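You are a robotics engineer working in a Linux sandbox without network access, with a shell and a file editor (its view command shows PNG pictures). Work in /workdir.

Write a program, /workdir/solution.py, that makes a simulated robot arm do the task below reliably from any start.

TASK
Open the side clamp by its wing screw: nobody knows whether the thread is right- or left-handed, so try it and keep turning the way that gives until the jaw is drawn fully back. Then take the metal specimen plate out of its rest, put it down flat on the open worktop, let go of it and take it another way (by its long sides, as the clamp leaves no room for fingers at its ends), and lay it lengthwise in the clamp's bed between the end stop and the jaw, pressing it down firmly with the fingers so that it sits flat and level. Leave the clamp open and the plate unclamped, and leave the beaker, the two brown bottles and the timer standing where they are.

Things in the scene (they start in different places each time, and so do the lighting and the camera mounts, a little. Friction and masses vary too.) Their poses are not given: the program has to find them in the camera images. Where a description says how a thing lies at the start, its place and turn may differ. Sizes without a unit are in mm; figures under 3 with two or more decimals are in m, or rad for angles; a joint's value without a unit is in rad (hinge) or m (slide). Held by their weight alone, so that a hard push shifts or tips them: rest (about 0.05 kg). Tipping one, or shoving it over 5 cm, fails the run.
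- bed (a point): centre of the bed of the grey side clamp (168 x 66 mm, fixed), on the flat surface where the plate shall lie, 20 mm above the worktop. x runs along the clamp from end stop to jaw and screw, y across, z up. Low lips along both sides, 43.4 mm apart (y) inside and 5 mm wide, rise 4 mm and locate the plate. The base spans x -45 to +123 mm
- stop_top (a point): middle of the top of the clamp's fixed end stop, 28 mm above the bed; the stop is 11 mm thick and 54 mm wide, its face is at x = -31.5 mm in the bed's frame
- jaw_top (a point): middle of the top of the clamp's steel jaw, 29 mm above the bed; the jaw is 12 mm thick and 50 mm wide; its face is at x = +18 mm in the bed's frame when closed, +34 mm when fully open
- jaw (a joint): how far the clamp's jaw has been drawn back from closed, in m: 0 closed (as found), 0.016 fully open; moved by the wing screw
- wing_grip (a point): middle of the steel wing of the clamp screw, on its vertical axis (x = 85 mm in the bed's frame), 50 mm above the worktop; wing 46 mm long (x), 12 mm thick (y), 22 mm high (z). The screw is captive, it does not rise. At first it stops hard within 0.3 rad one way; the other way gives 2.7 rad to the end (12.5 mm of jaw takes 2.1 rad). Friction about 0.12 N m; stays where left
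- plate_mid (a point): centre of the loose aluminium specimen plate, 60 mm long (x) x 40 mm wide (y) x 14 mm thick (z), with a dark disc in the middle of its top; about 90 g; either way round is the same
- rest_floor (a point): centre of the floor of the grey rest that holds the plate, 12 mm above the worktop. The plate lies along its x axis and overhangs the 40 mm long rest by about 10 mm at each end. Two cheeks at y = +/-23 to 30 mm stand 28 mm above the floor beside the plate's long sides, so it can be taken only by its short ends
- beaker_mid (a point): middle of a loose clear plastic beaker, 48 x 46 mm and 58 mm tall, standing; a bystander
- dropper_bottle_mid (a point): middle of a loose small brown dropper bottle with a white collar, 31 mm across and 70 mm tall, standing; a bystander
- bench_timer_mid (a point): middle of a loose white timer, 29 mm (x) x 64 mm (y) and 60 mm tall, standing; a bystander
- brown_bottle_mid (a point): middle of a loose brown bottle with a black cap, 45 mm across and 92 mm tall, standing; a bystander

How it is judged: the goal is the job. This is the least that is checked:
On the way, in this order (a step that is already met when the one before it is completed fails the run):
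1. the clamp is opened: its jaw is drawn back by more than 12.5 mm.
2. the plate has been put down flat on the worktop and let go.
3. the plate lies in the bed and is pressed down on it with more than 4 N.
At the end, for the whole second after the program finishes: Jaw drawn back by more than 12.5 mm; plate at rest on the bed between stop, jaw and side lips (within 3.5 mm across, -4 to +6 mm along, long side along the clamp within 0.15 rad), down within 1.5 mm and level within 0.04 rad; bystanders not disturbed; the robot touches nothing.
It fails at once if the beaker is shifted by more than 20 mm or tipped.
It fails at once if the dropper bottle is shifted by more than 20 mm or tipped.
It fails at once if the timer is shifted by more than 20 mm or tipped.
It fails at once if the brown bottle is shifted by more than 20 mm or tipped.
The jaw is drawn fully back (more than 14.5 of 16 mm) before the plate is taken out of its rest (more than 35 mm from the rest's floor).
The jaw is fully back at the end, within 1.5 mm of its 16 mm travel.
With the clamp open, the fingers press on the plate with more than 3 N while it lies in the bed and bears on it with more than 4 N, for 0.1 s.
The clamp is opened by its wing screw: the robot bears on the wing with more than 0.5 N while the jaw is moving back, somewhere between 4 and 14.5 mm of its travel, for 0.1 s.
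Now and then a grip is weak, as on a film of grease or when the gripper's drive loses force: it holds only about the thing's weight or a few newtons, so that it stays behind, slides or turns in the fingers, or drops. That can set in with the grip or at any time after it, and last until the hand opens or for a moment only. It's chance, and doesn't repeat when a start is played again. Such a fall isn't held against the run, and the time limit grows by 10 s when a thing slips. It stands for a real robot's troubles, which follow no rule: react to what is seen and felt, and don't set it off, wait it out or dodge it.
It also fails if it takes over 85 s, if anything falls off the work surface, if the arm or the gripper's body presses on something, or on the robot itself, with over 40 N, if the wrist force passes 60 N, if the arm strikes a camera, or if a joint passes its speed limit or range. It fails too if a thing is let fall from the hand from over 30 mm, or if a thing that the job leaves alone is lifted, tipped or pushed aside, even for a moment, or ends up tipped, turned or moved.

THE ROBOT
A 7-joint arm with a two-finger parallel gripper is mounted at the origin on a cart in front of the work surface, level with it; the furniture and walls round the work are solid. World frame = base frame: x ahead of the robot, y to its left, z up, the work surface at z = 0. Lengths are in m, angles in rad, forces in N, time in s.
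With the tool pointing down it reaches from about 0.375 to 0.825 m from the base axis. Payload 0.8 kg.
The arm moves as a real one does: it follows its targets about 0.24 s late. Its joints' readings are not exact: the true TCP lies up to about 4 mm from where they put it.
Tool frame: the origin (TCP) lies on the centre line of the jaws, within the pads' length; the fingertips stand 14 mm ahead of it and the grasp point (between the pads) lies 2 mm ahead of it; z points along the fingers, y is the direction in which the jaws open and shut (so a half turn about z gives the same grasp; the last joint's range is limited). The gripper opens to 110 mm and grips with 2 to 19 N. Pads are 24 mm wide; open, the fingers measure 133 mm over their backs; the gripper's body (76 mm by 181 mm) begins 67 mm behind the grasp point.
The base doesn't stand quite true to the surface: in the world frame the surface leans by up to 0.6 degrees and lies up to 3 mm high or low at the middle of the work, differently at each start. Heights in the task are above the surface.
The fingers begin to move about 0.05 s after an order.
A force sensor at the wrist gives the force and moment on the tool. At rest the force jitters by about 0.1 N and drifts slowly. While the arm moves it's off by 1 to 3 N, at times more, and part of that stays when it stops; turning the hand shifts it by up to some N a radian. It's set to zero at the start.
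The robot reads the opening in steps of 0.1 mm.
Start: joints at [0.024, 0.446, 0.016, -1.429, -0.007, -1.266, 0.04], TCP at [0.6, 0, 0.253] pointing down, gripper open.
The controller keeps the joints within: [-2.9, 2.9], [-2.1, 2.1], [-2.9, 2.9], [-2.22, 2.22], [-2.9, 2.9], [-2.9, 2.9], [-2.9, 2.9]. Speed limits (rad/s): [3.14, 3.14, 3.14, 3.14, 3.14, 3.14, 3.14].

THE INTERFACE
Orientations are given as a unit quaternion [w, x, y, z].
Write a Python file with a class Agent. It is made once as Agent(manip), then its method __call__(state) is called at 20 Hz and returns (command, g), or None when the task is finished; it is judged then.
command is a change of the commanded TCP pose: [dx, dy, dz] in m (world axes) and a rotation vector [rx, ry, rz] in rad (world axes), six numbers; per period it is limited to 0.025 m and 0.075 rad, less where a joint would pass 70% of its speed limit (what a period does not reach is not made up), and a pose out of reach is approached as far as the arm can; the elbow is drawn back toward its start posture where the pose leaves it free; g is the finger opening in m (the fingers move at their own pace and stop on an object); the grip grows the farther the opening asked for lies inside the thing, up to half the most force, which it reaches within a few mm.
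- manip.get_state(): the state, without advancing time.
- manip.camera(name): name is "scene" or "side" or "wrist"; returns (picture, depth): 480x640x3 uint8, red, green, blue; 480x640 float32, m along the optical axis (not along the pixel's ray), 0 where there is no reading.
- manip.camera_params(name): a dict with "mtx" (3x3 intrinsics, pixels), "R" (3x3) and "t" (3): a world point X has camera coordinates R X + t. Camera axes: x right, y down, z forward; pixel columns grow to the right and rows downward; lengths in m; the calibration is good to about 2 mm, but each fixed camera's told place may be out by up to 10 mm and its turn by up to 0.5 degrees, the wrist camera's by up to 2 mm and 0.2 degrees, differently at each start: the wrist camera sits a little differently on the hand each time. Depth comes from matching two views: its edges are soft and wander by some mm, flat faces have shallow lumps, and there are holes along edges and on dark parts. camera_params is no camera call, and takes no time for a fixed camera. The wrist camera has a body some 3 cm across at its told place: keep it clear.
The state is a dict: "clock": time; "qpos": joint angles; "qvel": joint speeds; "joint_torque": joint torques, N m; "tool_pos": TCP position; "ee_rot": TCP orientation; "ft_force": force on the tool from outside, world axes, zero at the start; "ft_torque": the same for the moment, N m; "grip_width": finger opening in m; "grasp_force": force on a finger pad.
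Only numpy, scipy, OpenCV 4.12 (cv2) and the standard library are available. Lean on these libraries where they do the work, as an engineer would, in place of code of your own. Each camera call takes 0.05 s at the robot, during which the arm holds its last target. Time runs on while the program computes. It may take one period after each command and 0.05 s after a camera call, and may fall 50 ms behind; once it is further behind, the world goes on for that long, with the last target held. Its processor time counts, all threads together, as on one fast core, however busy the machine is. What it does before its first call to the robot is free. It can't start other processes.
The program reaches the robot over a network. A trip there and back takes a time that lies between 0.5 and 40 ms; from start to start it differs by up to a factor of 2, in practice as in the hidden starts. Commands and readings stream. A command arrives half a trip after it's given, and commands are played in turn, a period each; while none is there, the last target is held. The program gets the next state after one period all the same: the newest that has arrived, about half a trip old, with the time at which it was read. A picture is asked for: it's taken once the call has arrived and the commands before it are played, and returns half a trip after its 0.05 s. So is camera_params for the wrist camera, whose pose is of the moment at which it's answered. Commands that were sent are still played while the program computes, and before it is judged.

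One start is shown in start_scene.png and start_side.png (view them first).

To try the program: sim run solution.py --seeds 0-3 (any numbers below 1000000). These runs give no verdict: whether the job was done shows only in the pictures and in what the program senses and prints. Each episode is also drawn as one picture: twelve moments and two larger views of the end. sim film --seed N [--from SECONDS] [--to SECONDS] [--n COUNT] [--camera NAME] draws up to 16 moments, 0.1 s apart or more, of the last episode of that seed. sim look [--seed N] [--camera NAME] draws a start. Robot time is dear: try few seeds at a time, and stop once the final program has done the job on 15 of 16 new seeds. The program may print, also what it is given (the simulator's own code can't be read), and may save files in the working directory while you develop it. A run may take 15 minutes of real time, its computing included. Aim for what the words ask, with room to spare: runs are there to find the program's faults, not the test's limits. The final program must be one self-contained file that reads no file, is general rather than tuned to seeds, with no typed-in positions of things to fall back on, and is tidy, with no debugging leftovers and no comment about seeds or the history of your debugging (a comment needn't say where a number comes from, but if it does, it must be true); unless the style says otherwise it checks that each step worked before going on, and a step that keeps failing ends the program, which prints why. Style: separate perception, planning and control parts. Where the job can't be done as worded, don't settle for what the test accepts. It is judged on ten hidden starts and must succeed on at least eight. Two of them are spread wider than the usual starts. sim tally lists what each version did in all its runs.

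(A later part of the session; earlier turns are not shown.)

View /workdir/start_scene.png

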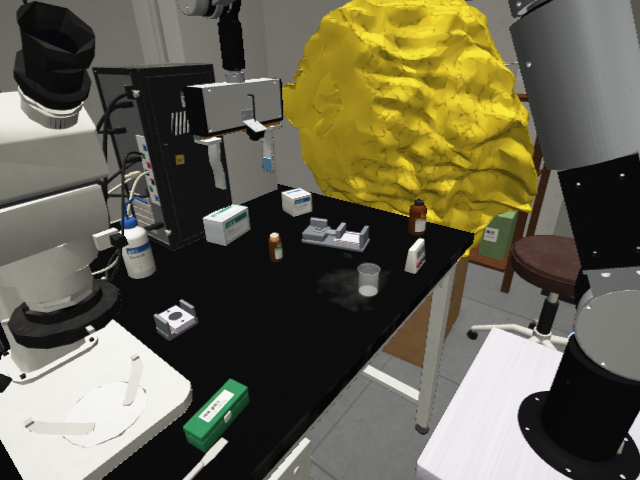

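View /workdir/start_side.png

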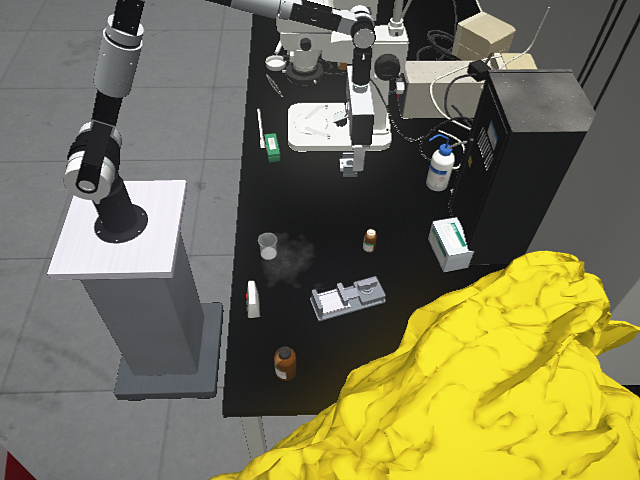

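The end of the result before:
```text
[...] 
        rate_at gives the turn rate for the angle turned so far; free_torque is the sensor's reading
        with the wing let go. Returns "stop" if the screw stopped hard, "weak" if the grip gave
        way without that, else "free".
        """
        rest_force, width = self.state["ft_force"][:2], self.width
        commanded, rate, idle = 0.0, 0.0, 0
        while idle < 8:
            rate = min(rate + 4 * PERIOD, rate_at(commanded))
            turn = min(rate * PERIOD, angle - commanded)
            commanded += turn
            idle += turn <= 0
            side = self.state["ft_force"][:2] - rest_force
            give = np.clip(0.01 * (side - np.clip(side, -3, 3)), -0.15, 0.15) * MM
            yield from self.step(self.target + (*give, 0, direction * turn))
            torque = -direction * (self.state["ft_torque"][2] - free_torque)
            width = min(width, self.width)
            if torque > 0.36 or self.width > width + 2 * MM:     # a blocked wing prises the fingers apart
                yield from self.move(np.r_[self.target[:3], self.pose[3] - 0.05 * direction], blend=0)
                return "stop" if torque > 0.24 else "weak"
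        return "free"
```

```bash
cd /workdir && sim run drop2.py --seeds 10 2>&1 | grep -v "obs " | tail -30; awk 'length>120' solution.py | head; python -m pyflakes solution.py 2>&1 | head; grep -n -i "seed\|debug\|TODO" solution.py; python - <<'EOF'
import re,ast
s=open('/workdir/solution.py').read()
t=ast.parse(s)
names=set()
for n in ast.walk(t):
    if isinstance(n,(ast.FunctionDef,ast.ClassDef)): names.add(n.name)
    if isinstance(n,ast.Name) and isinstance(n.ctx,ast.Store): names.add(n.id)
    if isinstance(n,ast.arg): names.add(n.arg)
    if isinstance(n,ast.Attribute) and isinstance(n.ctx,ast.Store): names.add(n.attr)
print([n for n in names if len(re.findall(r'\b'+n+r'\b',s))<2])
EOF
```

```text
seed 10: ran (55.87 s, 1.28 s of it while the program computed)
  peaks (forces smoothed over 0.04 s; joint_speed as a share of its limit): {'wrist_N': 16.34, 'joint_speed': 0.4}
  printed:
      1.9 s  found the clamp and the plate
     11.8 s  turn ended 'stop': jaw back 16.0 mm by the wing, 16.3 mm by sight
     16.5 s  took the plate by its ends
       >> forced drop rest 0.024 18.2
     18.8 s  the plate slipped out of the fingers
     25.5 s  took the plate by its long sides
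     31.0 s  put the plate on the worktop
     34.1 s  took the plate by its long sides
       >> forced drop clamp 0.072 36.0
     36.5 s  the plate slipped out of the fingers
     41.7 s  took the plate by its long sides
     49.5 s  laid the plate in the bed
     54.2 s  pressed the plate: no disc seen (it may lie face down), -0.1 mm across, top 14.1 mm above the bed
     54.2 s  done
    max q7 2.63 carry z 79 slid True
    saved 5020_385 mount [-1.32 -0.97  0.  ]
seed 10 drawn, picture: /workdir/pics/film_48_10.png
1 run
['Agent', '__call__']
```

```bash
cd /workdir && md5sum solution.py && sim run solution.py --seeds 200-203 2>&1
```

```text
83bc577aab17eb4876dbf45298e89b9a  solution.py
seed 200: ran (51.03 s, 1.12 s of it while the program computed)
  peaks (forces smoothed over 0.04 s; joint_speed as a share of its limit): {'wrist_N': 13.63, 'joint_speed': 0.46}
  printed:
      1.9 s  found the clamp and the plate
     14.6 s  turn ended 'free': jaw back 14.3 mm by the wing, 14.8 mm by sight
     19.4 s  turn ended 'stop': jaw back 16.0 mm by the wing, 16.4 mm by sight
     24.6 s  took the plate by its ends
     30.4 s  put the plate on the worktop
     35.5 s  took the plate by its long sides
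     44.2 s  laid the plate in the bed
     49.5 s  pressed the plate: -0.3 mm along, +0.0 mm across, top 14.1 mm above the bed
     49.5 s  done
seed 201: ran (52.46 s, 1.15 s of it while the program computed)
  peaks (forces smoothed over 0.04 s; joint_speed as a share of its limit): {'wrist_N': 14.19, 'joint_speed': 0.43}
  printed:
      2.0 s  found the clamp and the plate
     15.0 s  turn ended 'free': jaw back 15.4 mm by the wing, 16.1 mm by sight
     19.4 s  turn ended 'stop': jaw back 16.0 mm by the wing, 16.5 mm by sight
     25.0 s  took the plate by its ends
     32.3 s  put the plate on the worktop
     37.6 s  took the plate by its long sides
     46.3 s  laid the plate in the bed
     50.9 s  pressed the plate: -0.3 mm along, -0.5 mm across, top 14.2 mm above the bed
     50.9 s  done
seed 202: ran (52.03 s, 1.18 s of it while the program computed)
  peaks (forces smoothed over 0.04 s; joint_speed as a share of its limit): {'wrist_N': 14.57, 'joint_speed': 0.42}
  printed:
      1.8 s  found the clamp and the plate
     14.3 s  turn ended 'free': jaw back 16.0 mm by the wing, 16.7 mm by sight
     20.9 s  took the plate by its ends
     21.5 s  the plate slipped out of the fingers
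     26.3 s  took the plate by its ends
     32.5 s  put the plate on the worktop
     37.9 s  took the plate by its long sides
     45.9 s  laid the plate in the bed
     50.5 s  pressed the plate: +0.2 mm along, +0.1 mm across, top 14.2 mm above the bed
     50.5 s  done
seed 203: ran (50.51 s, 1.14 s of it while the program computed)
  peaks (forces smoothed over 0.04 s; joint_speed as a share of its limit): {'wrist_N': 14.16, 'joint_speed': 0.43}
  printed:
      1.9 s  found the clamp and the plate
     14.2 s  turn ended 'free': jaw back 13.7 mm by the wing, 14.3 mm by sight
     19.2 s  turn ended 'stop': jaw back 16.0 mm by the wing, 16.8 mm by sight
     23.4 s  took the plate by its ends
     30.4 s  put the plate on the worktop
     36.1 s  took the plate by its long sides
     44.5 s  laid the plate in the bed
     49.0 s  pressed the plate: +0.4 mm along, -1.7 mm across, top 14.2 mm above the bed
     49.0 s  done
seed 200 drawn, picture: /workdir/pics/film_52_200.png
seed 201 drawn, picture: /workdir/pics/film_52_201.png
seed 202 drawn, picture: /workdir/pics/film_52_202.png
seed 203 drawn, picture: /workdir/pics/film_52_203.png
4 run
```

View /workdir/pics/film_52_200.png

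View /workdir/pics/film_52_201.png

View /workdir/pics/film_52_202.png

View /workdir/pics/film_52_203.png

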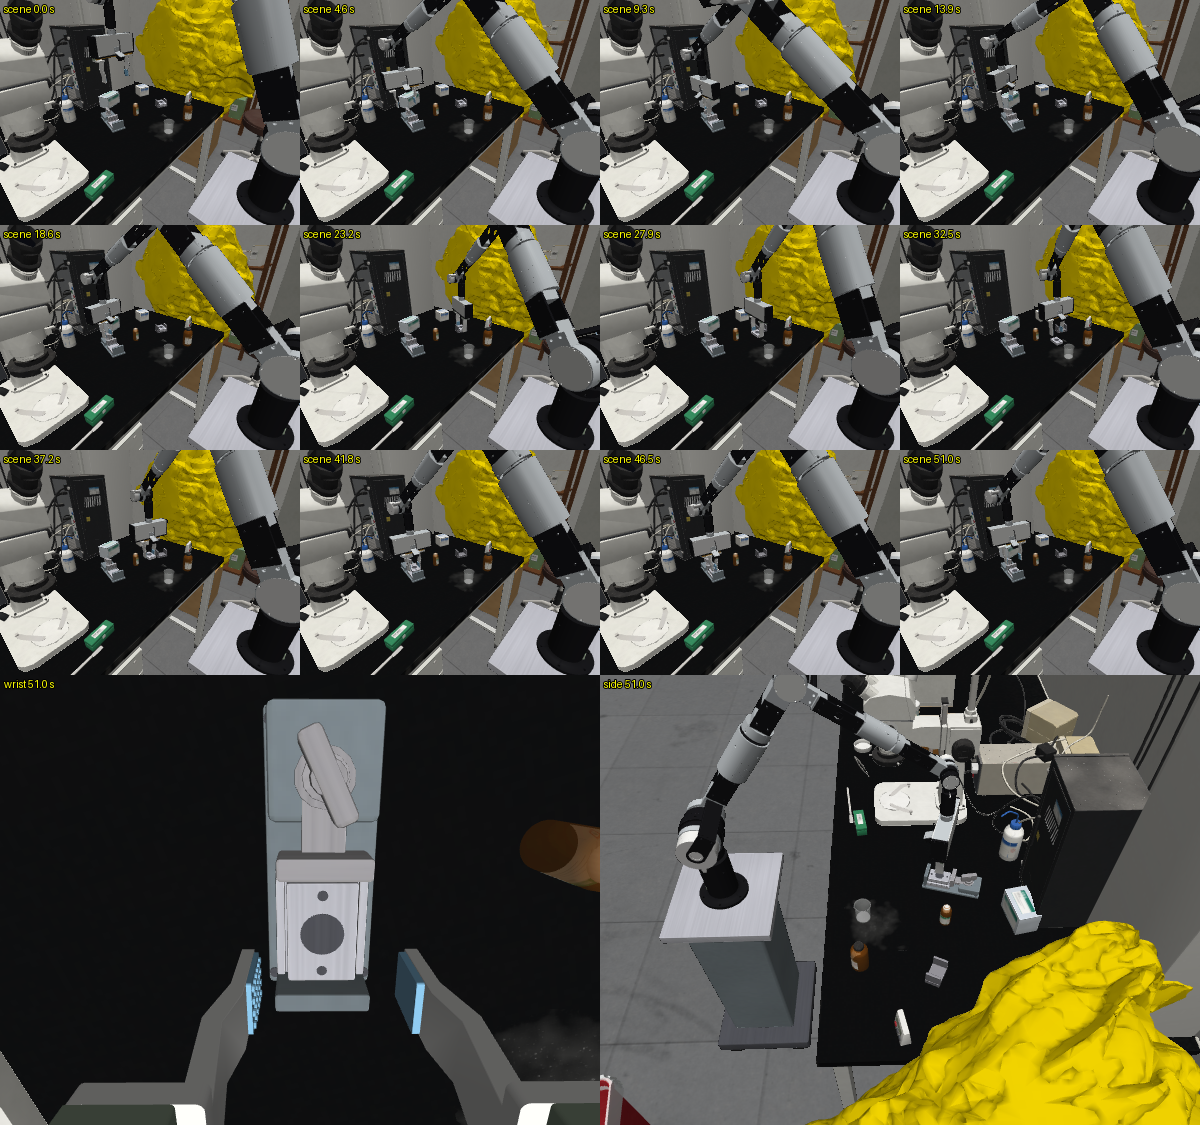

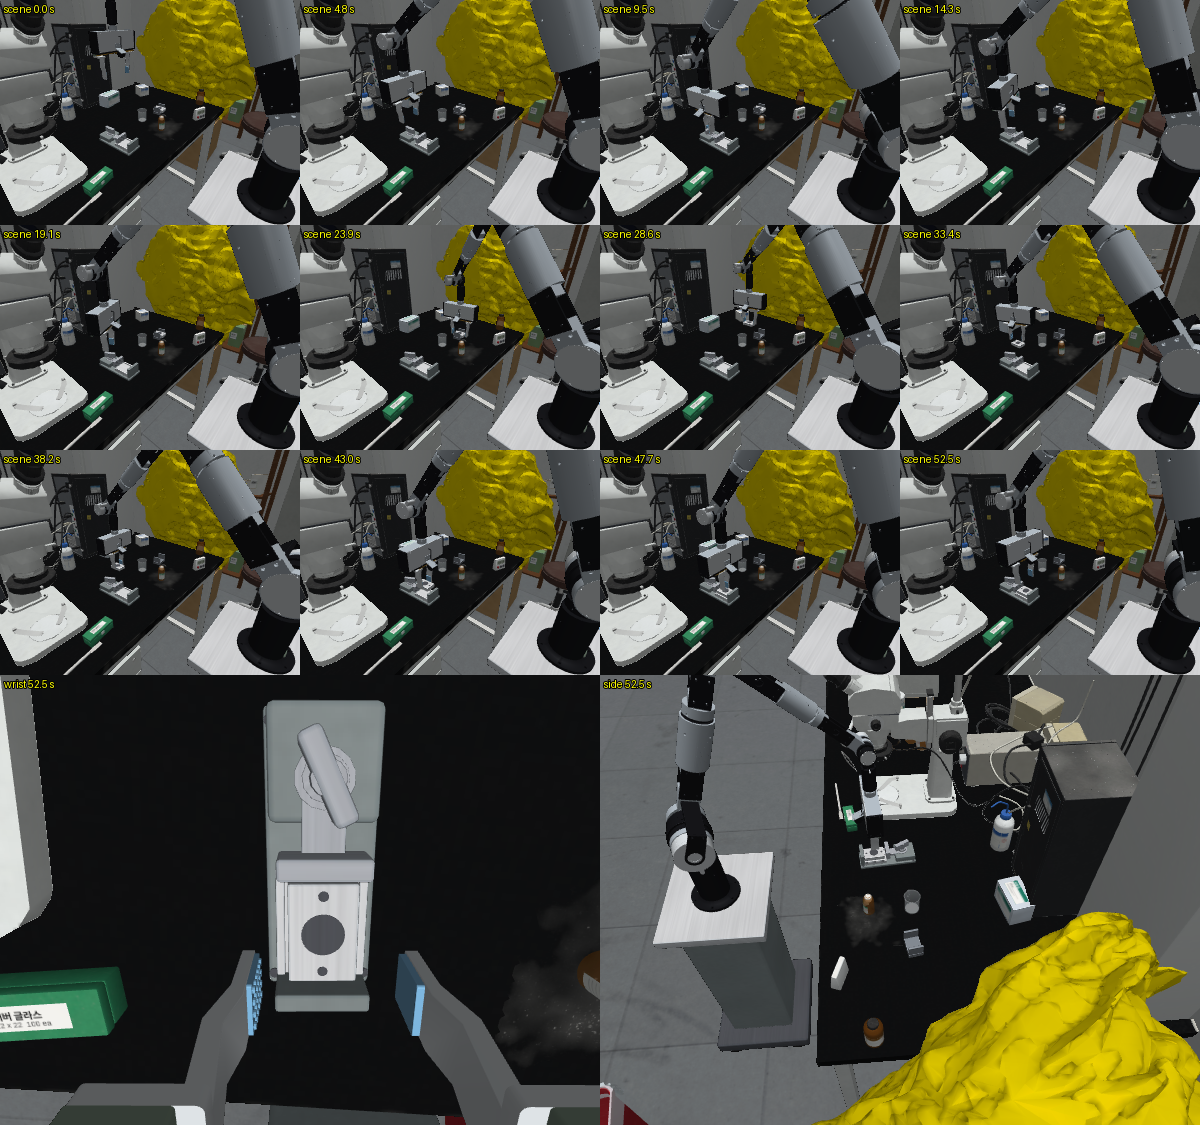

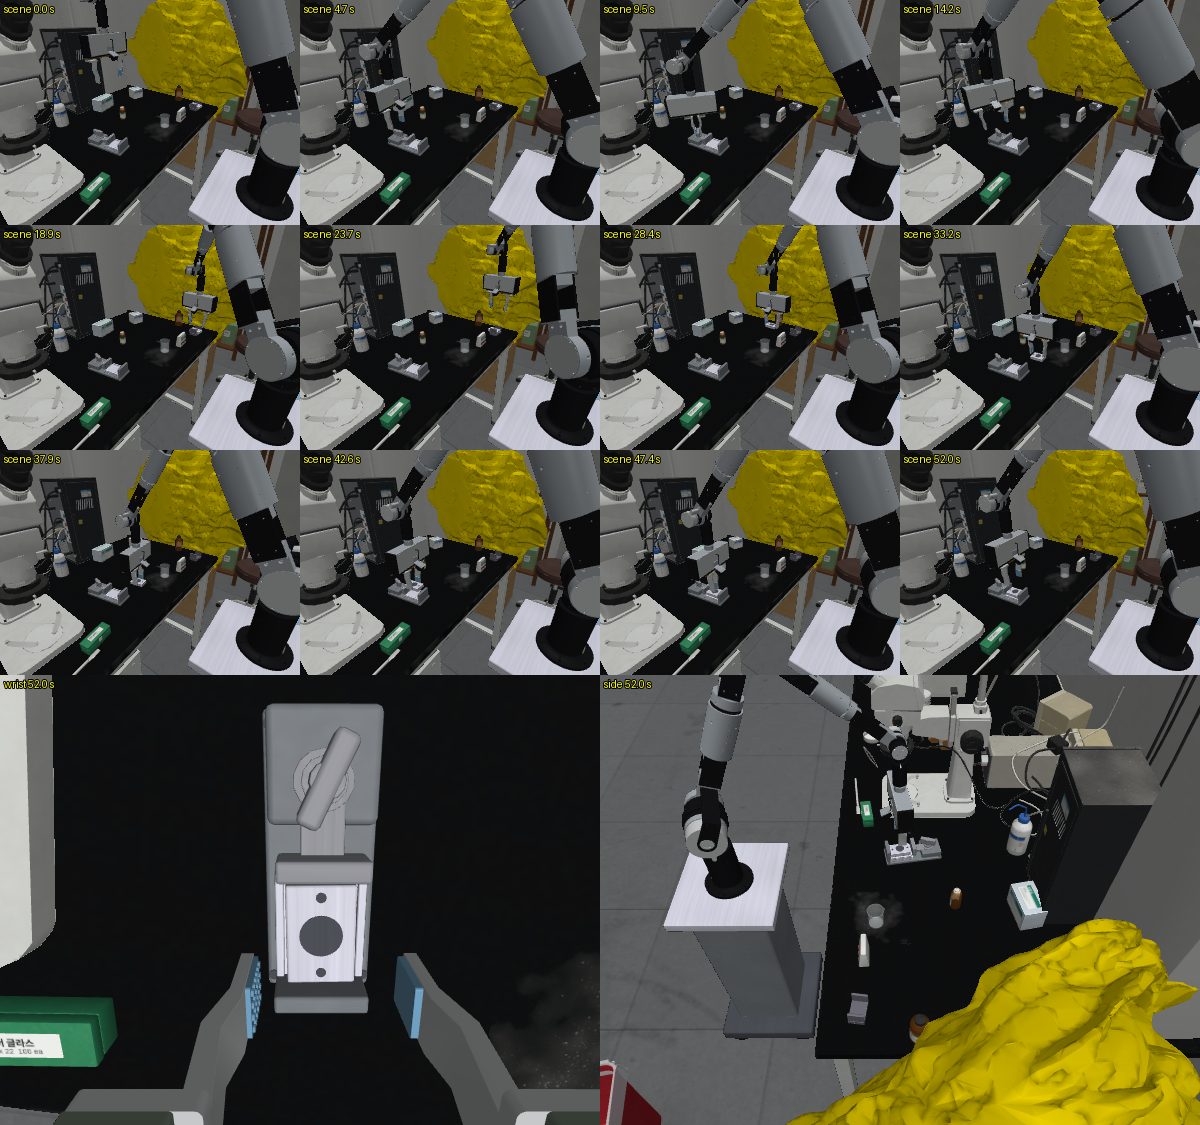

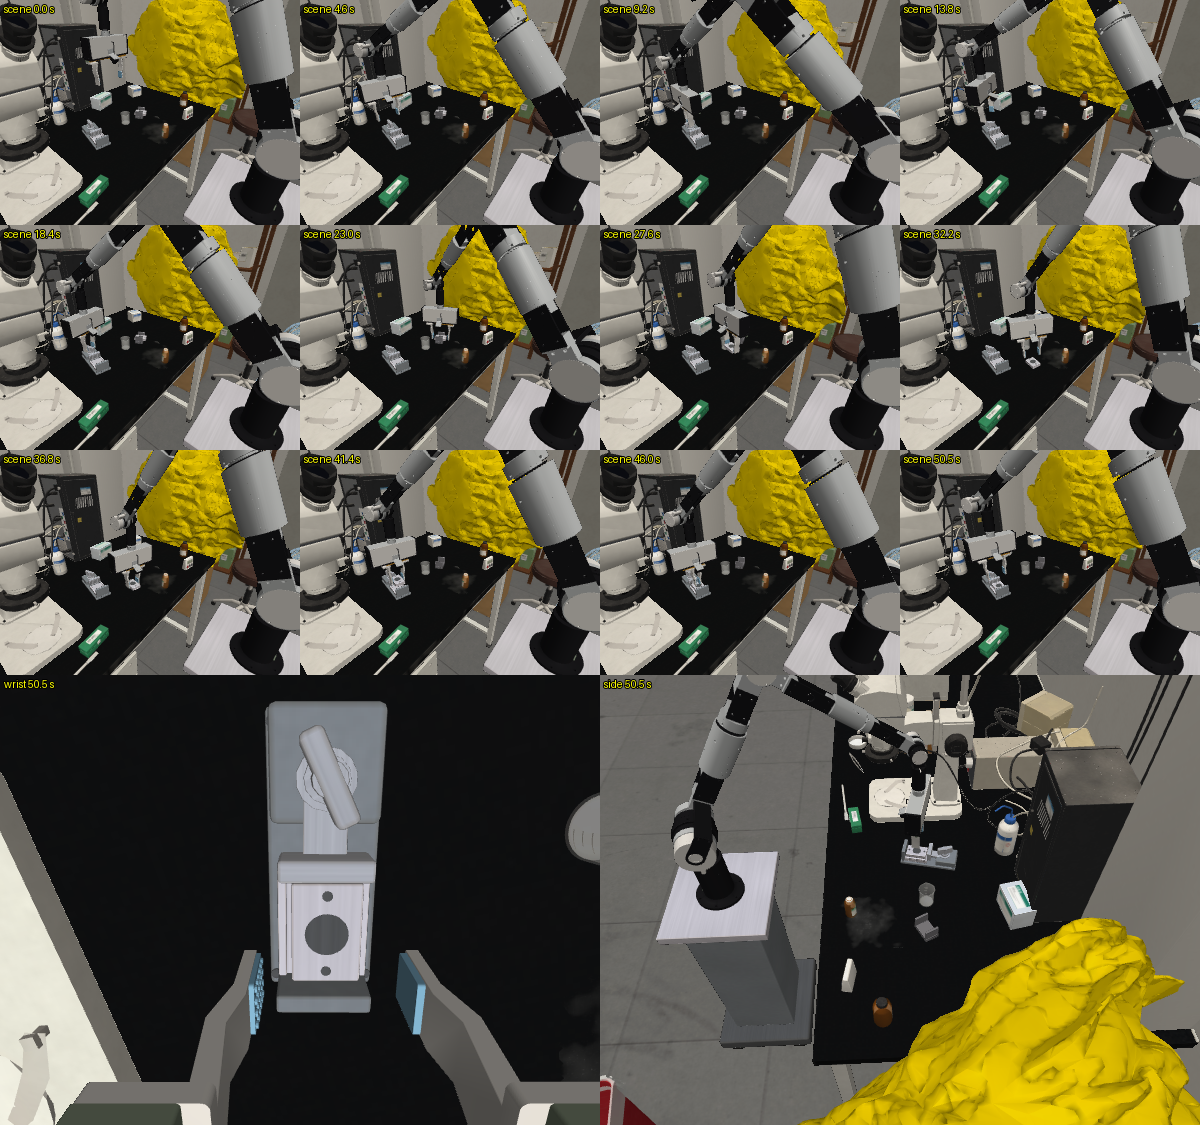

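```bash
cd /workdir && sim run solution.py --seeds 204-207 2>&1
```

```text
seed 204: ran (50.21 s, 1.02 s of it while the program computed)
  peaks (forces smoothed over 0.04 s; joint_speed as a share of its limit): {'wrist_N': 15.26, 'joint_speed': 0.43}
  printed:
      1.8 s  found the clamp and the plate
     14.5 s  turn ended 'free': jaw back 13.9 mm by the wing, 14.2 mm by sight
     19.4 s  turn ended 'stop': jaw back 16.0 mm by the wing, 16.3 mm by sight
     24.0 s  took the plate by its ends
     30.2 s  put the plate on the worktop
     36.0 s  took the plate by its long sides
     44.1 s  laid the plate in the bed
     48.7 s  pressed the plate: -0.3 mm along, +0.6 mm across, top 14.1 mm above the bed
     48.7 s  done
seed 205: ran (51.1 s, 1.12 s of it while the program computed)
  peaks (forces smoothed over 0.04 s; joint_speed as a share of its limit): {'wrist_N': 14.28, 'joint_speed': 0.53}
  printed:
      2.0 s  found the clamp and the plate
     14.7 s  turn ended 'free': jaw back 13.8 mm by the wing, 14.5 mm by sight
     19.6 s  turn ended 'stop': jaw back 16.2 mm by the wing, 16.5 mm by sight
     24.8 s  took the plate by its ends
     30.6 s  put the plate on the worktop
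     35.6 s  took the plate by its long sides
     44.4 s  laid the plate in the bed
     49.6 s  pressed the plate: +0.6 mm along, -0.7 mm across, top 14.2 mm above the bed
     49.6 s  done
seed 206: ran (49.76 s, 1.13 s of it while the program computed)
  peaks (forces smoothed over 0.04 s; joint_speed as a share of its limit): {'wrist_N': 13.3, 'joint_speed': 0.43}
  printed:
      1.8 s  found the clamp and the plate
     14.3 s  turn ended 'free': jaw back 14.5 mm by the wing, 15.1 mm by sight
     19.1 s  turn ended 'stop': jaw back 16.1 mm by the wing, 16.6 mm by sight
     23.4 s  took the plate by its ends
     29.6 s  put the plate on the worktop
     35.4 s  took the plate by its long sides
     43.6 s  laid the plate in the bed
     48.3 s  pressed the plate: -0.1 mm along, +0.7 mm across, top 14.1 mm above the bed
     48.3 s  done
seed 207: ran (45.23 s, 1.01 s of it while the program computed)
  peaks (forces smoothed over 0.04 s; joint_speed as a share of its limit): {'wrist_N': 13.16, 'joint_speed': 0.4}
  printed:
      1.9 s  found the clamp and the plate
     12.3 s  turn ended 'stop': jaw back 15.9 mm by the wing, 16.5 mm by sight
     17.3 s  took the plate by its ends
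     24.7 s  put the plate on the worktop
     29.8 s  took the plate by its long sides
     38.2 s  laid the plate in the bed
     43.7 s  pressed the plate: +0.1 mm along, -0.1 mm across, top 14.2 mm above the bed
     43.7 s  done
seed 204 drawn, picture: /workdir/pics/film_56_204.png
seed 205 drawn, picture: /workdir/pics/film_56_205.png
seed 206 drawn, picture: /workdir/pics/film_56_206.png
seed 207 drawn, picture: /workdir/pics/film_56_207.png
4 run
```

```bash
cd /workdir && cat > mont.py <<'EOF'
import cv2,sys,glob,numpy as np
rows=[]
for s in sys.argv[1:]:
    im=cv2.imread(sorted(glob.glob(f'pics/film_*_{s}.png'))[-1])
    a=cv2.resize(im[60:180,70:230],(480,360),interpolation=cv2.INTER_CUBIC)
    b=cv2.resize(im[510:630,970:1130],(480,360),interpolation=cv2.INTER_CUBIC)
    w=im[690:1050,200:450]; sd=im[740:1100,780:1080]
    r=np.hstack([a,b,w,sd]); cv2.putText(r,s,(5,25),0,0.9,(0,255,0),2); rows.append(r)
cv2.imwrite('mont.png',np.vstack(rows))
EOF
python mont.py 204 205 206 207
```

View /workdir/mont.png

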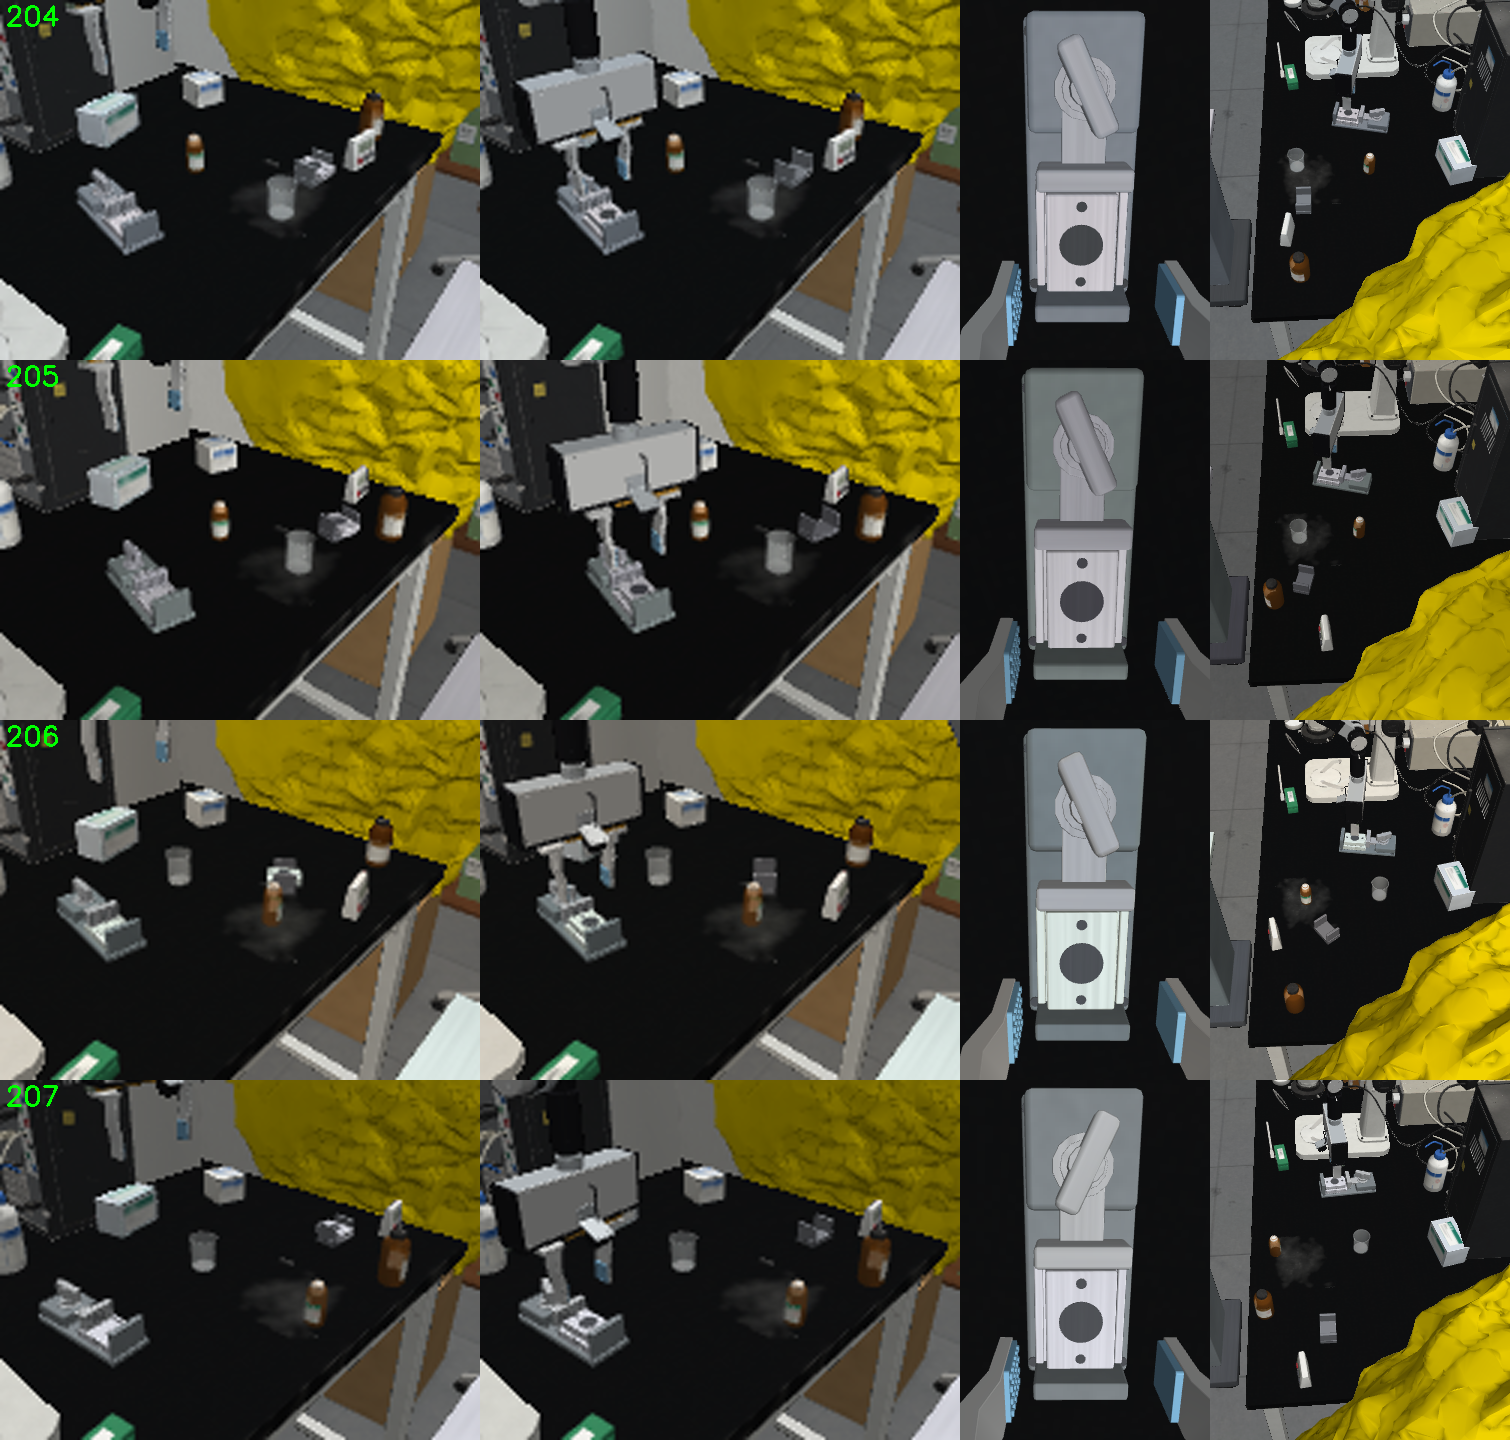

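```bash
cd /workdir && sim run solution.py --seeds 208-211 2>&1 && python mont.py 208 209 210 211
```

View /workdir/mont.png

```text
seed 208: ran (46.48 s, 1.22 s of it while the program computed)
  peaks (forces smoothed over 0.04 s; joint_speed as a share of its limit): {'wrist_N': 14.31, 'joint_speed': 0.41}
  printed:
      4.0 s  found the clamp and the plate
     13.3 s  turn ended 'stop': jaw back 16.0 mm by the wing, 16.6 mm by sight
     19.6 s  took the plate by its ends
     26.4 s  put the plate on the worktop
     32.2 s  took the plate by its long sides
     39.9 s  laid the plate in the bed
     45.0 s  pressed the plate: -0.4 mm along, -0.3 mm across, top 14.1 mm above the bed
     45.0 s  done
seed 209: ran (50.67 s, 1.18 s of it while the program computed)
  peaks (forces smoothed over 0.04 s; joint_speed as a share of its limit): {'wrist_N': 11.46, 'joint_speed': 0.43}
  printed:
      2.0 s  found the clamp and the plate
     14.1 s  turn ended 'free': jaw back 15.8 mm by the wing, 16.4 mm by sight
     18.5 s  took the plate by its ends
     24.3 s  put the plate on the worktop
     29.7 s  took the plate by its long sides
     30.2 s  the plate slipped out of the fingers
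     34.9 s  took the plate by its long sides
     43.6 s  laid the plate in the bed
     49.1 s  pressed the plate: +0.3 mm along, -0.2 mm across, top 14.2 mm above the bed
     49.1 s  done
seed 210: ran (51.13 s, 1.24 s of it while the program computed)
  peaks (forces smoothed over 0.04 s; joint_speed as a share of its limit): {'wrist_N': 14.81, 'joint_speed': 0.42}
  printed:
      1.9 s  found the clamp and the plate
     12.9 s  turn ended 'free': jaw back 11.6 mm by the wing, 11.8 mm by sight
     18.1 s  turn ended 'stop': jaw back 16.1 mm by the wing, 16.4 mm by sight
     23.6 s  took the plate by its ends
     31.0 s  put the plate on the worktop
     36.0 s  took the plate by its long sides
     44.7 s  laid the plate in the bed
     49.6 s  pressed the plate: +0.2 mm along, +0.8 mm across, top 14.1 mm above the bed
     49.6 s  done
seed 211: ran (59.26 s, 1.11 s of it while the program computed)
  peaks (forces smoothed over 0.04 s; joint_speed as a share of its limit): {'wrist_N': 13.23, 'joint_speed': 0.42}
  printed:
      1.9 s  found the clamp and the plate
     14.4 s  turn ended 'free': jaw back 15.5 mm by the wing, 16.3 mm by sight
     18.8 s  turn ended 'stop': jaw back 16.0 mm by the wing, 16.6 mm by sight
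     23.2 s  took the plate by its ends
     24.2 s  the plate slipped out of the fingers
     31.1 s  took the plate by its long sides
     31.6 s  the plate slipped out of the fingers
     36.3 s  took the plate by its long sides
     41.3 s  put the plate on the worktop
     44.2 s  took the plate by its long sides
     52.7 s  laid the plate in the bed
     57.8 s  pressed the plate: +0.7 mm along, +0.4 mm across, top 14.2 mm above the bed
     57.8 s  done
seed 208 drawn, picture: /workdir/pics/film_60_208.png
seed 209 drawn, picture: /workdir/pics/film_60_209.png
seed 210 drawn, picture: /workdir/pics/film_60_210.png
seed 211 drawn, picture: /workdir/pics/film_60_211.png
4 run
```

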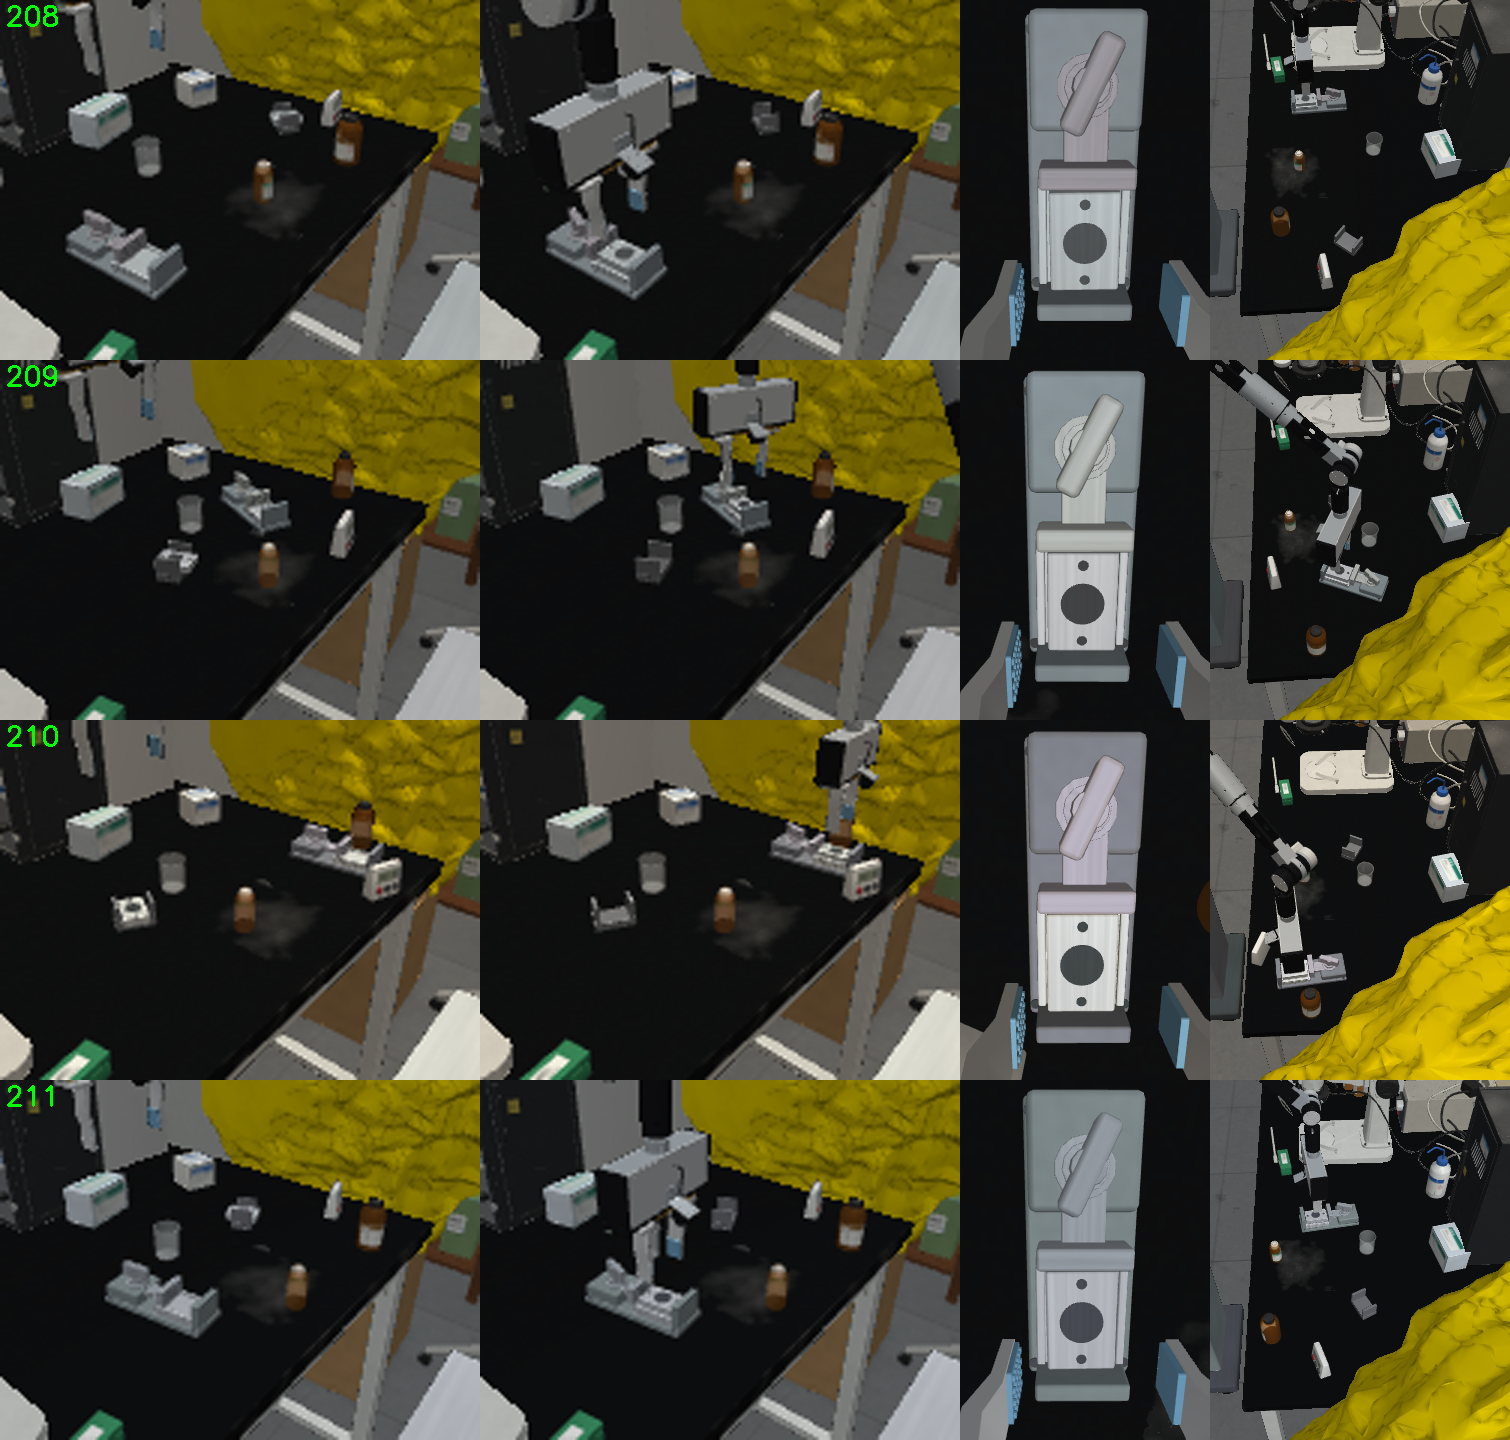

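```bash
cd /workdir && sim film --seed 211 --from 23.2 --to 38 --n 16 --camera wrist
```

```text
picture: /workdir/pics/part_2_211.png
```

View /workdir/pics/part_2_211.png

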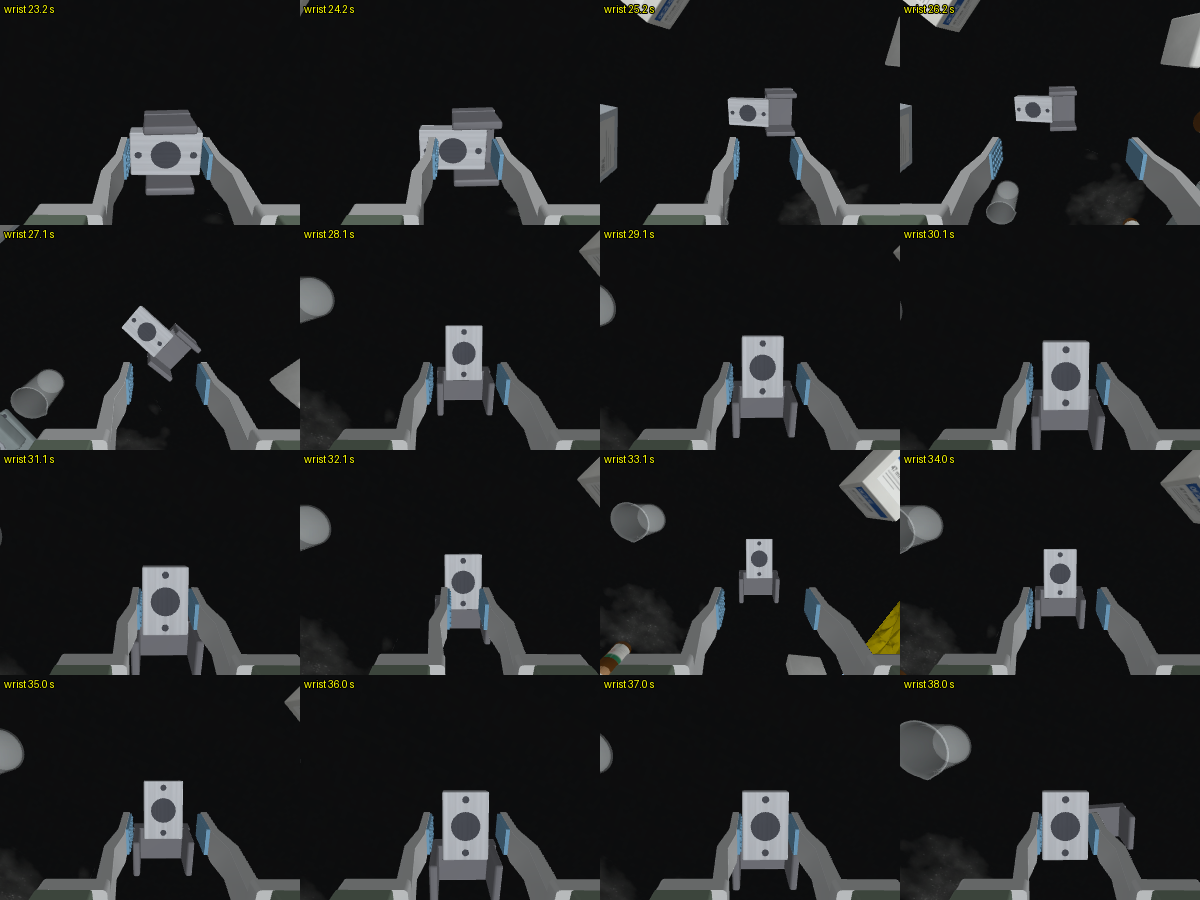

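```bash
cd /workdir && sim run solution.py --seeds 212-215 2>&1 && python mont.py 212 213 214 215
```

View /workdir/mont.png

```text
seed 212: ran (43.68 s, 1.06 s of it while the program computed)
  peaks (forces smoothed over 0.04 s; joint_speed as a share of its limit): {'wrist_N': 11.28, 'joint_speed': 0.41}
  printed:
      1.9 s  found the clamp and the plate
     11.8 s  turn ended 'stop': jaw back 16.0 mm by the wing, 16.9 mm by sight
     17.0 s  took the plate by its ends
     23.6 s  put the plate on the worktop
     29.0 s  took the plate by its long sides
     36.8 s  laid the plate in the bed
     42.2 s  pressed the plate: -0.0 mm along, +0.5 mm across, top 14.1 mm above the bed
     42.2 s  done
seed 213: ran (42.36 s, 1.06 s of it while the program computed)
  peaks (forces smoothed over 0.04 s; joint_speed as a share of its limit): {'wrist_N': 12.22, 'joint_speed': 0.42}
  printed:
      2.0 s  found the clamp and the plate
     11.5 s  turn ended 'stop': jaw back 16.1 mm by the wing, 16.8 mm by sight
     15.6 s  took the plate by its ends
     21.8 s  put the plate on the worktop
     27.4 s  took the plate by its long sides
     35.8 s  laid the plate in the bed
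     40.8 s  pressed the plate: +0.4 mm along, +0.2 mm across, top 14.1 mm above the bed
     40.8 s  done
seed 214: ran (47.53 s, 1.23 s of it while the program computed)
  peaks (forces smoothed over 0.04 s; joint_speed as a share of its limit): {'wrist_N': 11.44, 'joint_speed': 0.43}
  printed:
      4.0 s  found the clamp and the plate
     16.4 s  turn ended 'free': jaw back 16.0 mm by the wing, 16.6 mm by sight
     21.1 s  took the plate by its ends
     27.6 s  put the plate on the worktop
     32.4 s  took the plate by its long sides
     40.9 s  laid the plate in the bed
     46.0 s  pressed the plate: +0.5 mm along, +0.1 mm across, top 14.2 mm above the bed
     46.0 s  done
seed 215: ran (41.92 s, 1.01 s of it while the program computed)
  peaks (forces smoothed over 0.04 s; joint_speed as a share of its limit): {'wrist_N': 11.74, 'joint_speed': 0.49}
  printed:
      1.8 s  found the clamp and the plate
     11.6 s  turn ended 'stop': jaw back 15.9 mm by the wing, 16.1 mm by sight
     15.8 s  took the plate by its ends
     21.7 s  put the plate on the worktop
     27.1 s  took the plate by its long sides
     35.6 s  laid the plate in the bed
     40.4 s  pressed the plate: +0.2 mm along, +1.3 mm across, top 14.2 mm above the bed
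     40.4 s  done
seed 212 drawn, picture: /workdir/pics/film_64_212.png
seed 213 drawn, picture: /workdir/pics/film_64_213.png
seed 214 drawn, picture: /workdir/pics/film_64_214.png
seed 215 drawn, picture: /workdir/pics/film_64_215.png
4 run
```

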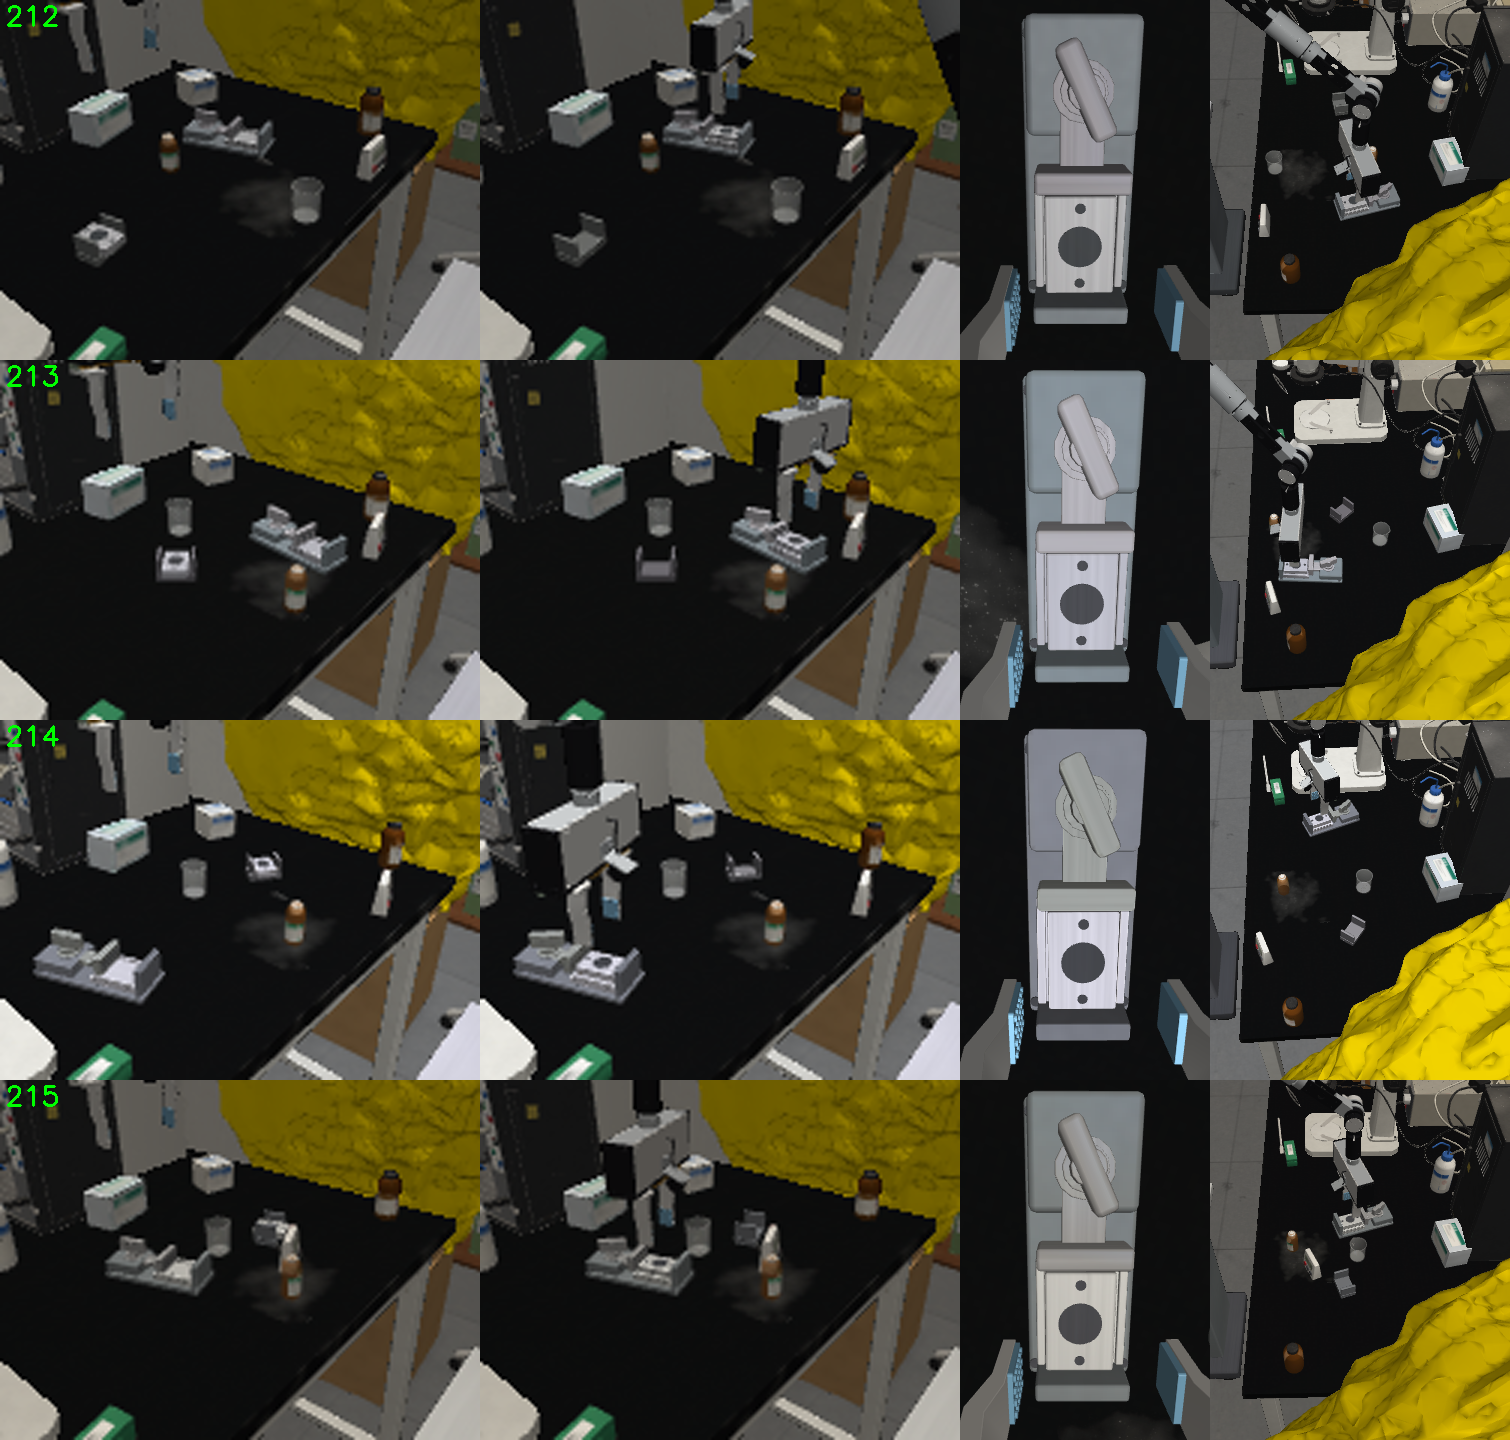

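```bash
cd /workdir && md5sum solution.py && sim tally; grep -n "open(\|^import\|^from" solution.py
```

```text
83bc577aab17eb4876dbf45298e89b9a  solution.py
versions 1-12: 23 runs
version 13, drop1.py: 1 runs, on seeds 3; peak wrist force 12 N, highest fall 41 mm, largest shift of a thing to be left alone 0 mm
version 14, drop2.py: 1 runs, on seeds 10; peak wrist force 16 N, highest fall 11 mm, largest shift of a thing to be left alone 0 mm
version 15, drop3.py: 1 runs, on seeds 28; peak wrist force 14 N, highest fall 0 mm, largest shift of a thing to be left alone 0 mm
version 16, dev.py: 4 runs, on seeds 17-18,29,37; peak wrist force 15 N, highest fall 0 mm, largest shift of a thing to be left alone 1 mm
version 17, solution.py: 8 runs, on seeds 100-107; peak wrist force 14 N, highest fall 0 mm, largest shift of a thing to be left alone 0 mm
version 18, dev.py: 1 runs, on seeds 104; peak wrist force 13 N, highest fall 0 mm, largest shift of a thing to be left alone 0 mm
version 19, dev.py: 4 runs, on seeds 11,13,21,104; peak wrist force 16 N, highest fall 0 mm, largest shift of a thing to be left alone 0 mm
version 20, drop1.py: 2 runs, on seeds 23,26; peak wrist force 14 N, highest fall 0 mm, largest shift of a thing to be left alone 0 mm
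version 21, drop2.py: 1 runs, on seeds 10; peak wrist force 16 N, highest fall 10 mm, largest shift of a thing to be left alone 0 mm
version 22, drop1.py: 1 runs, on seeds 26; peak wrist force 13 N, highest fall 0 mm, largest shift of a thing to be left alone 0 mm
version 23, drop2.py: 1 runs, on seeds 10; peak wrist force 16 N, highest fall 10 mm, largest shift of a thing to be left alone 0 mm
version 24, solution.py as it stands: 16 runs, on seeds 200-215; peak wrist force 15 N, highest fall 2 mm, largest shift of a thing to be left alone 1 mm
7:from dataclasses import dataclass
9:import cv2
10:import numpy as np
11:from scipy import ndimage, optimize
12:from scipy.spatial import ConvexHull
13:from scipy.spatial.transform import Rotation
```

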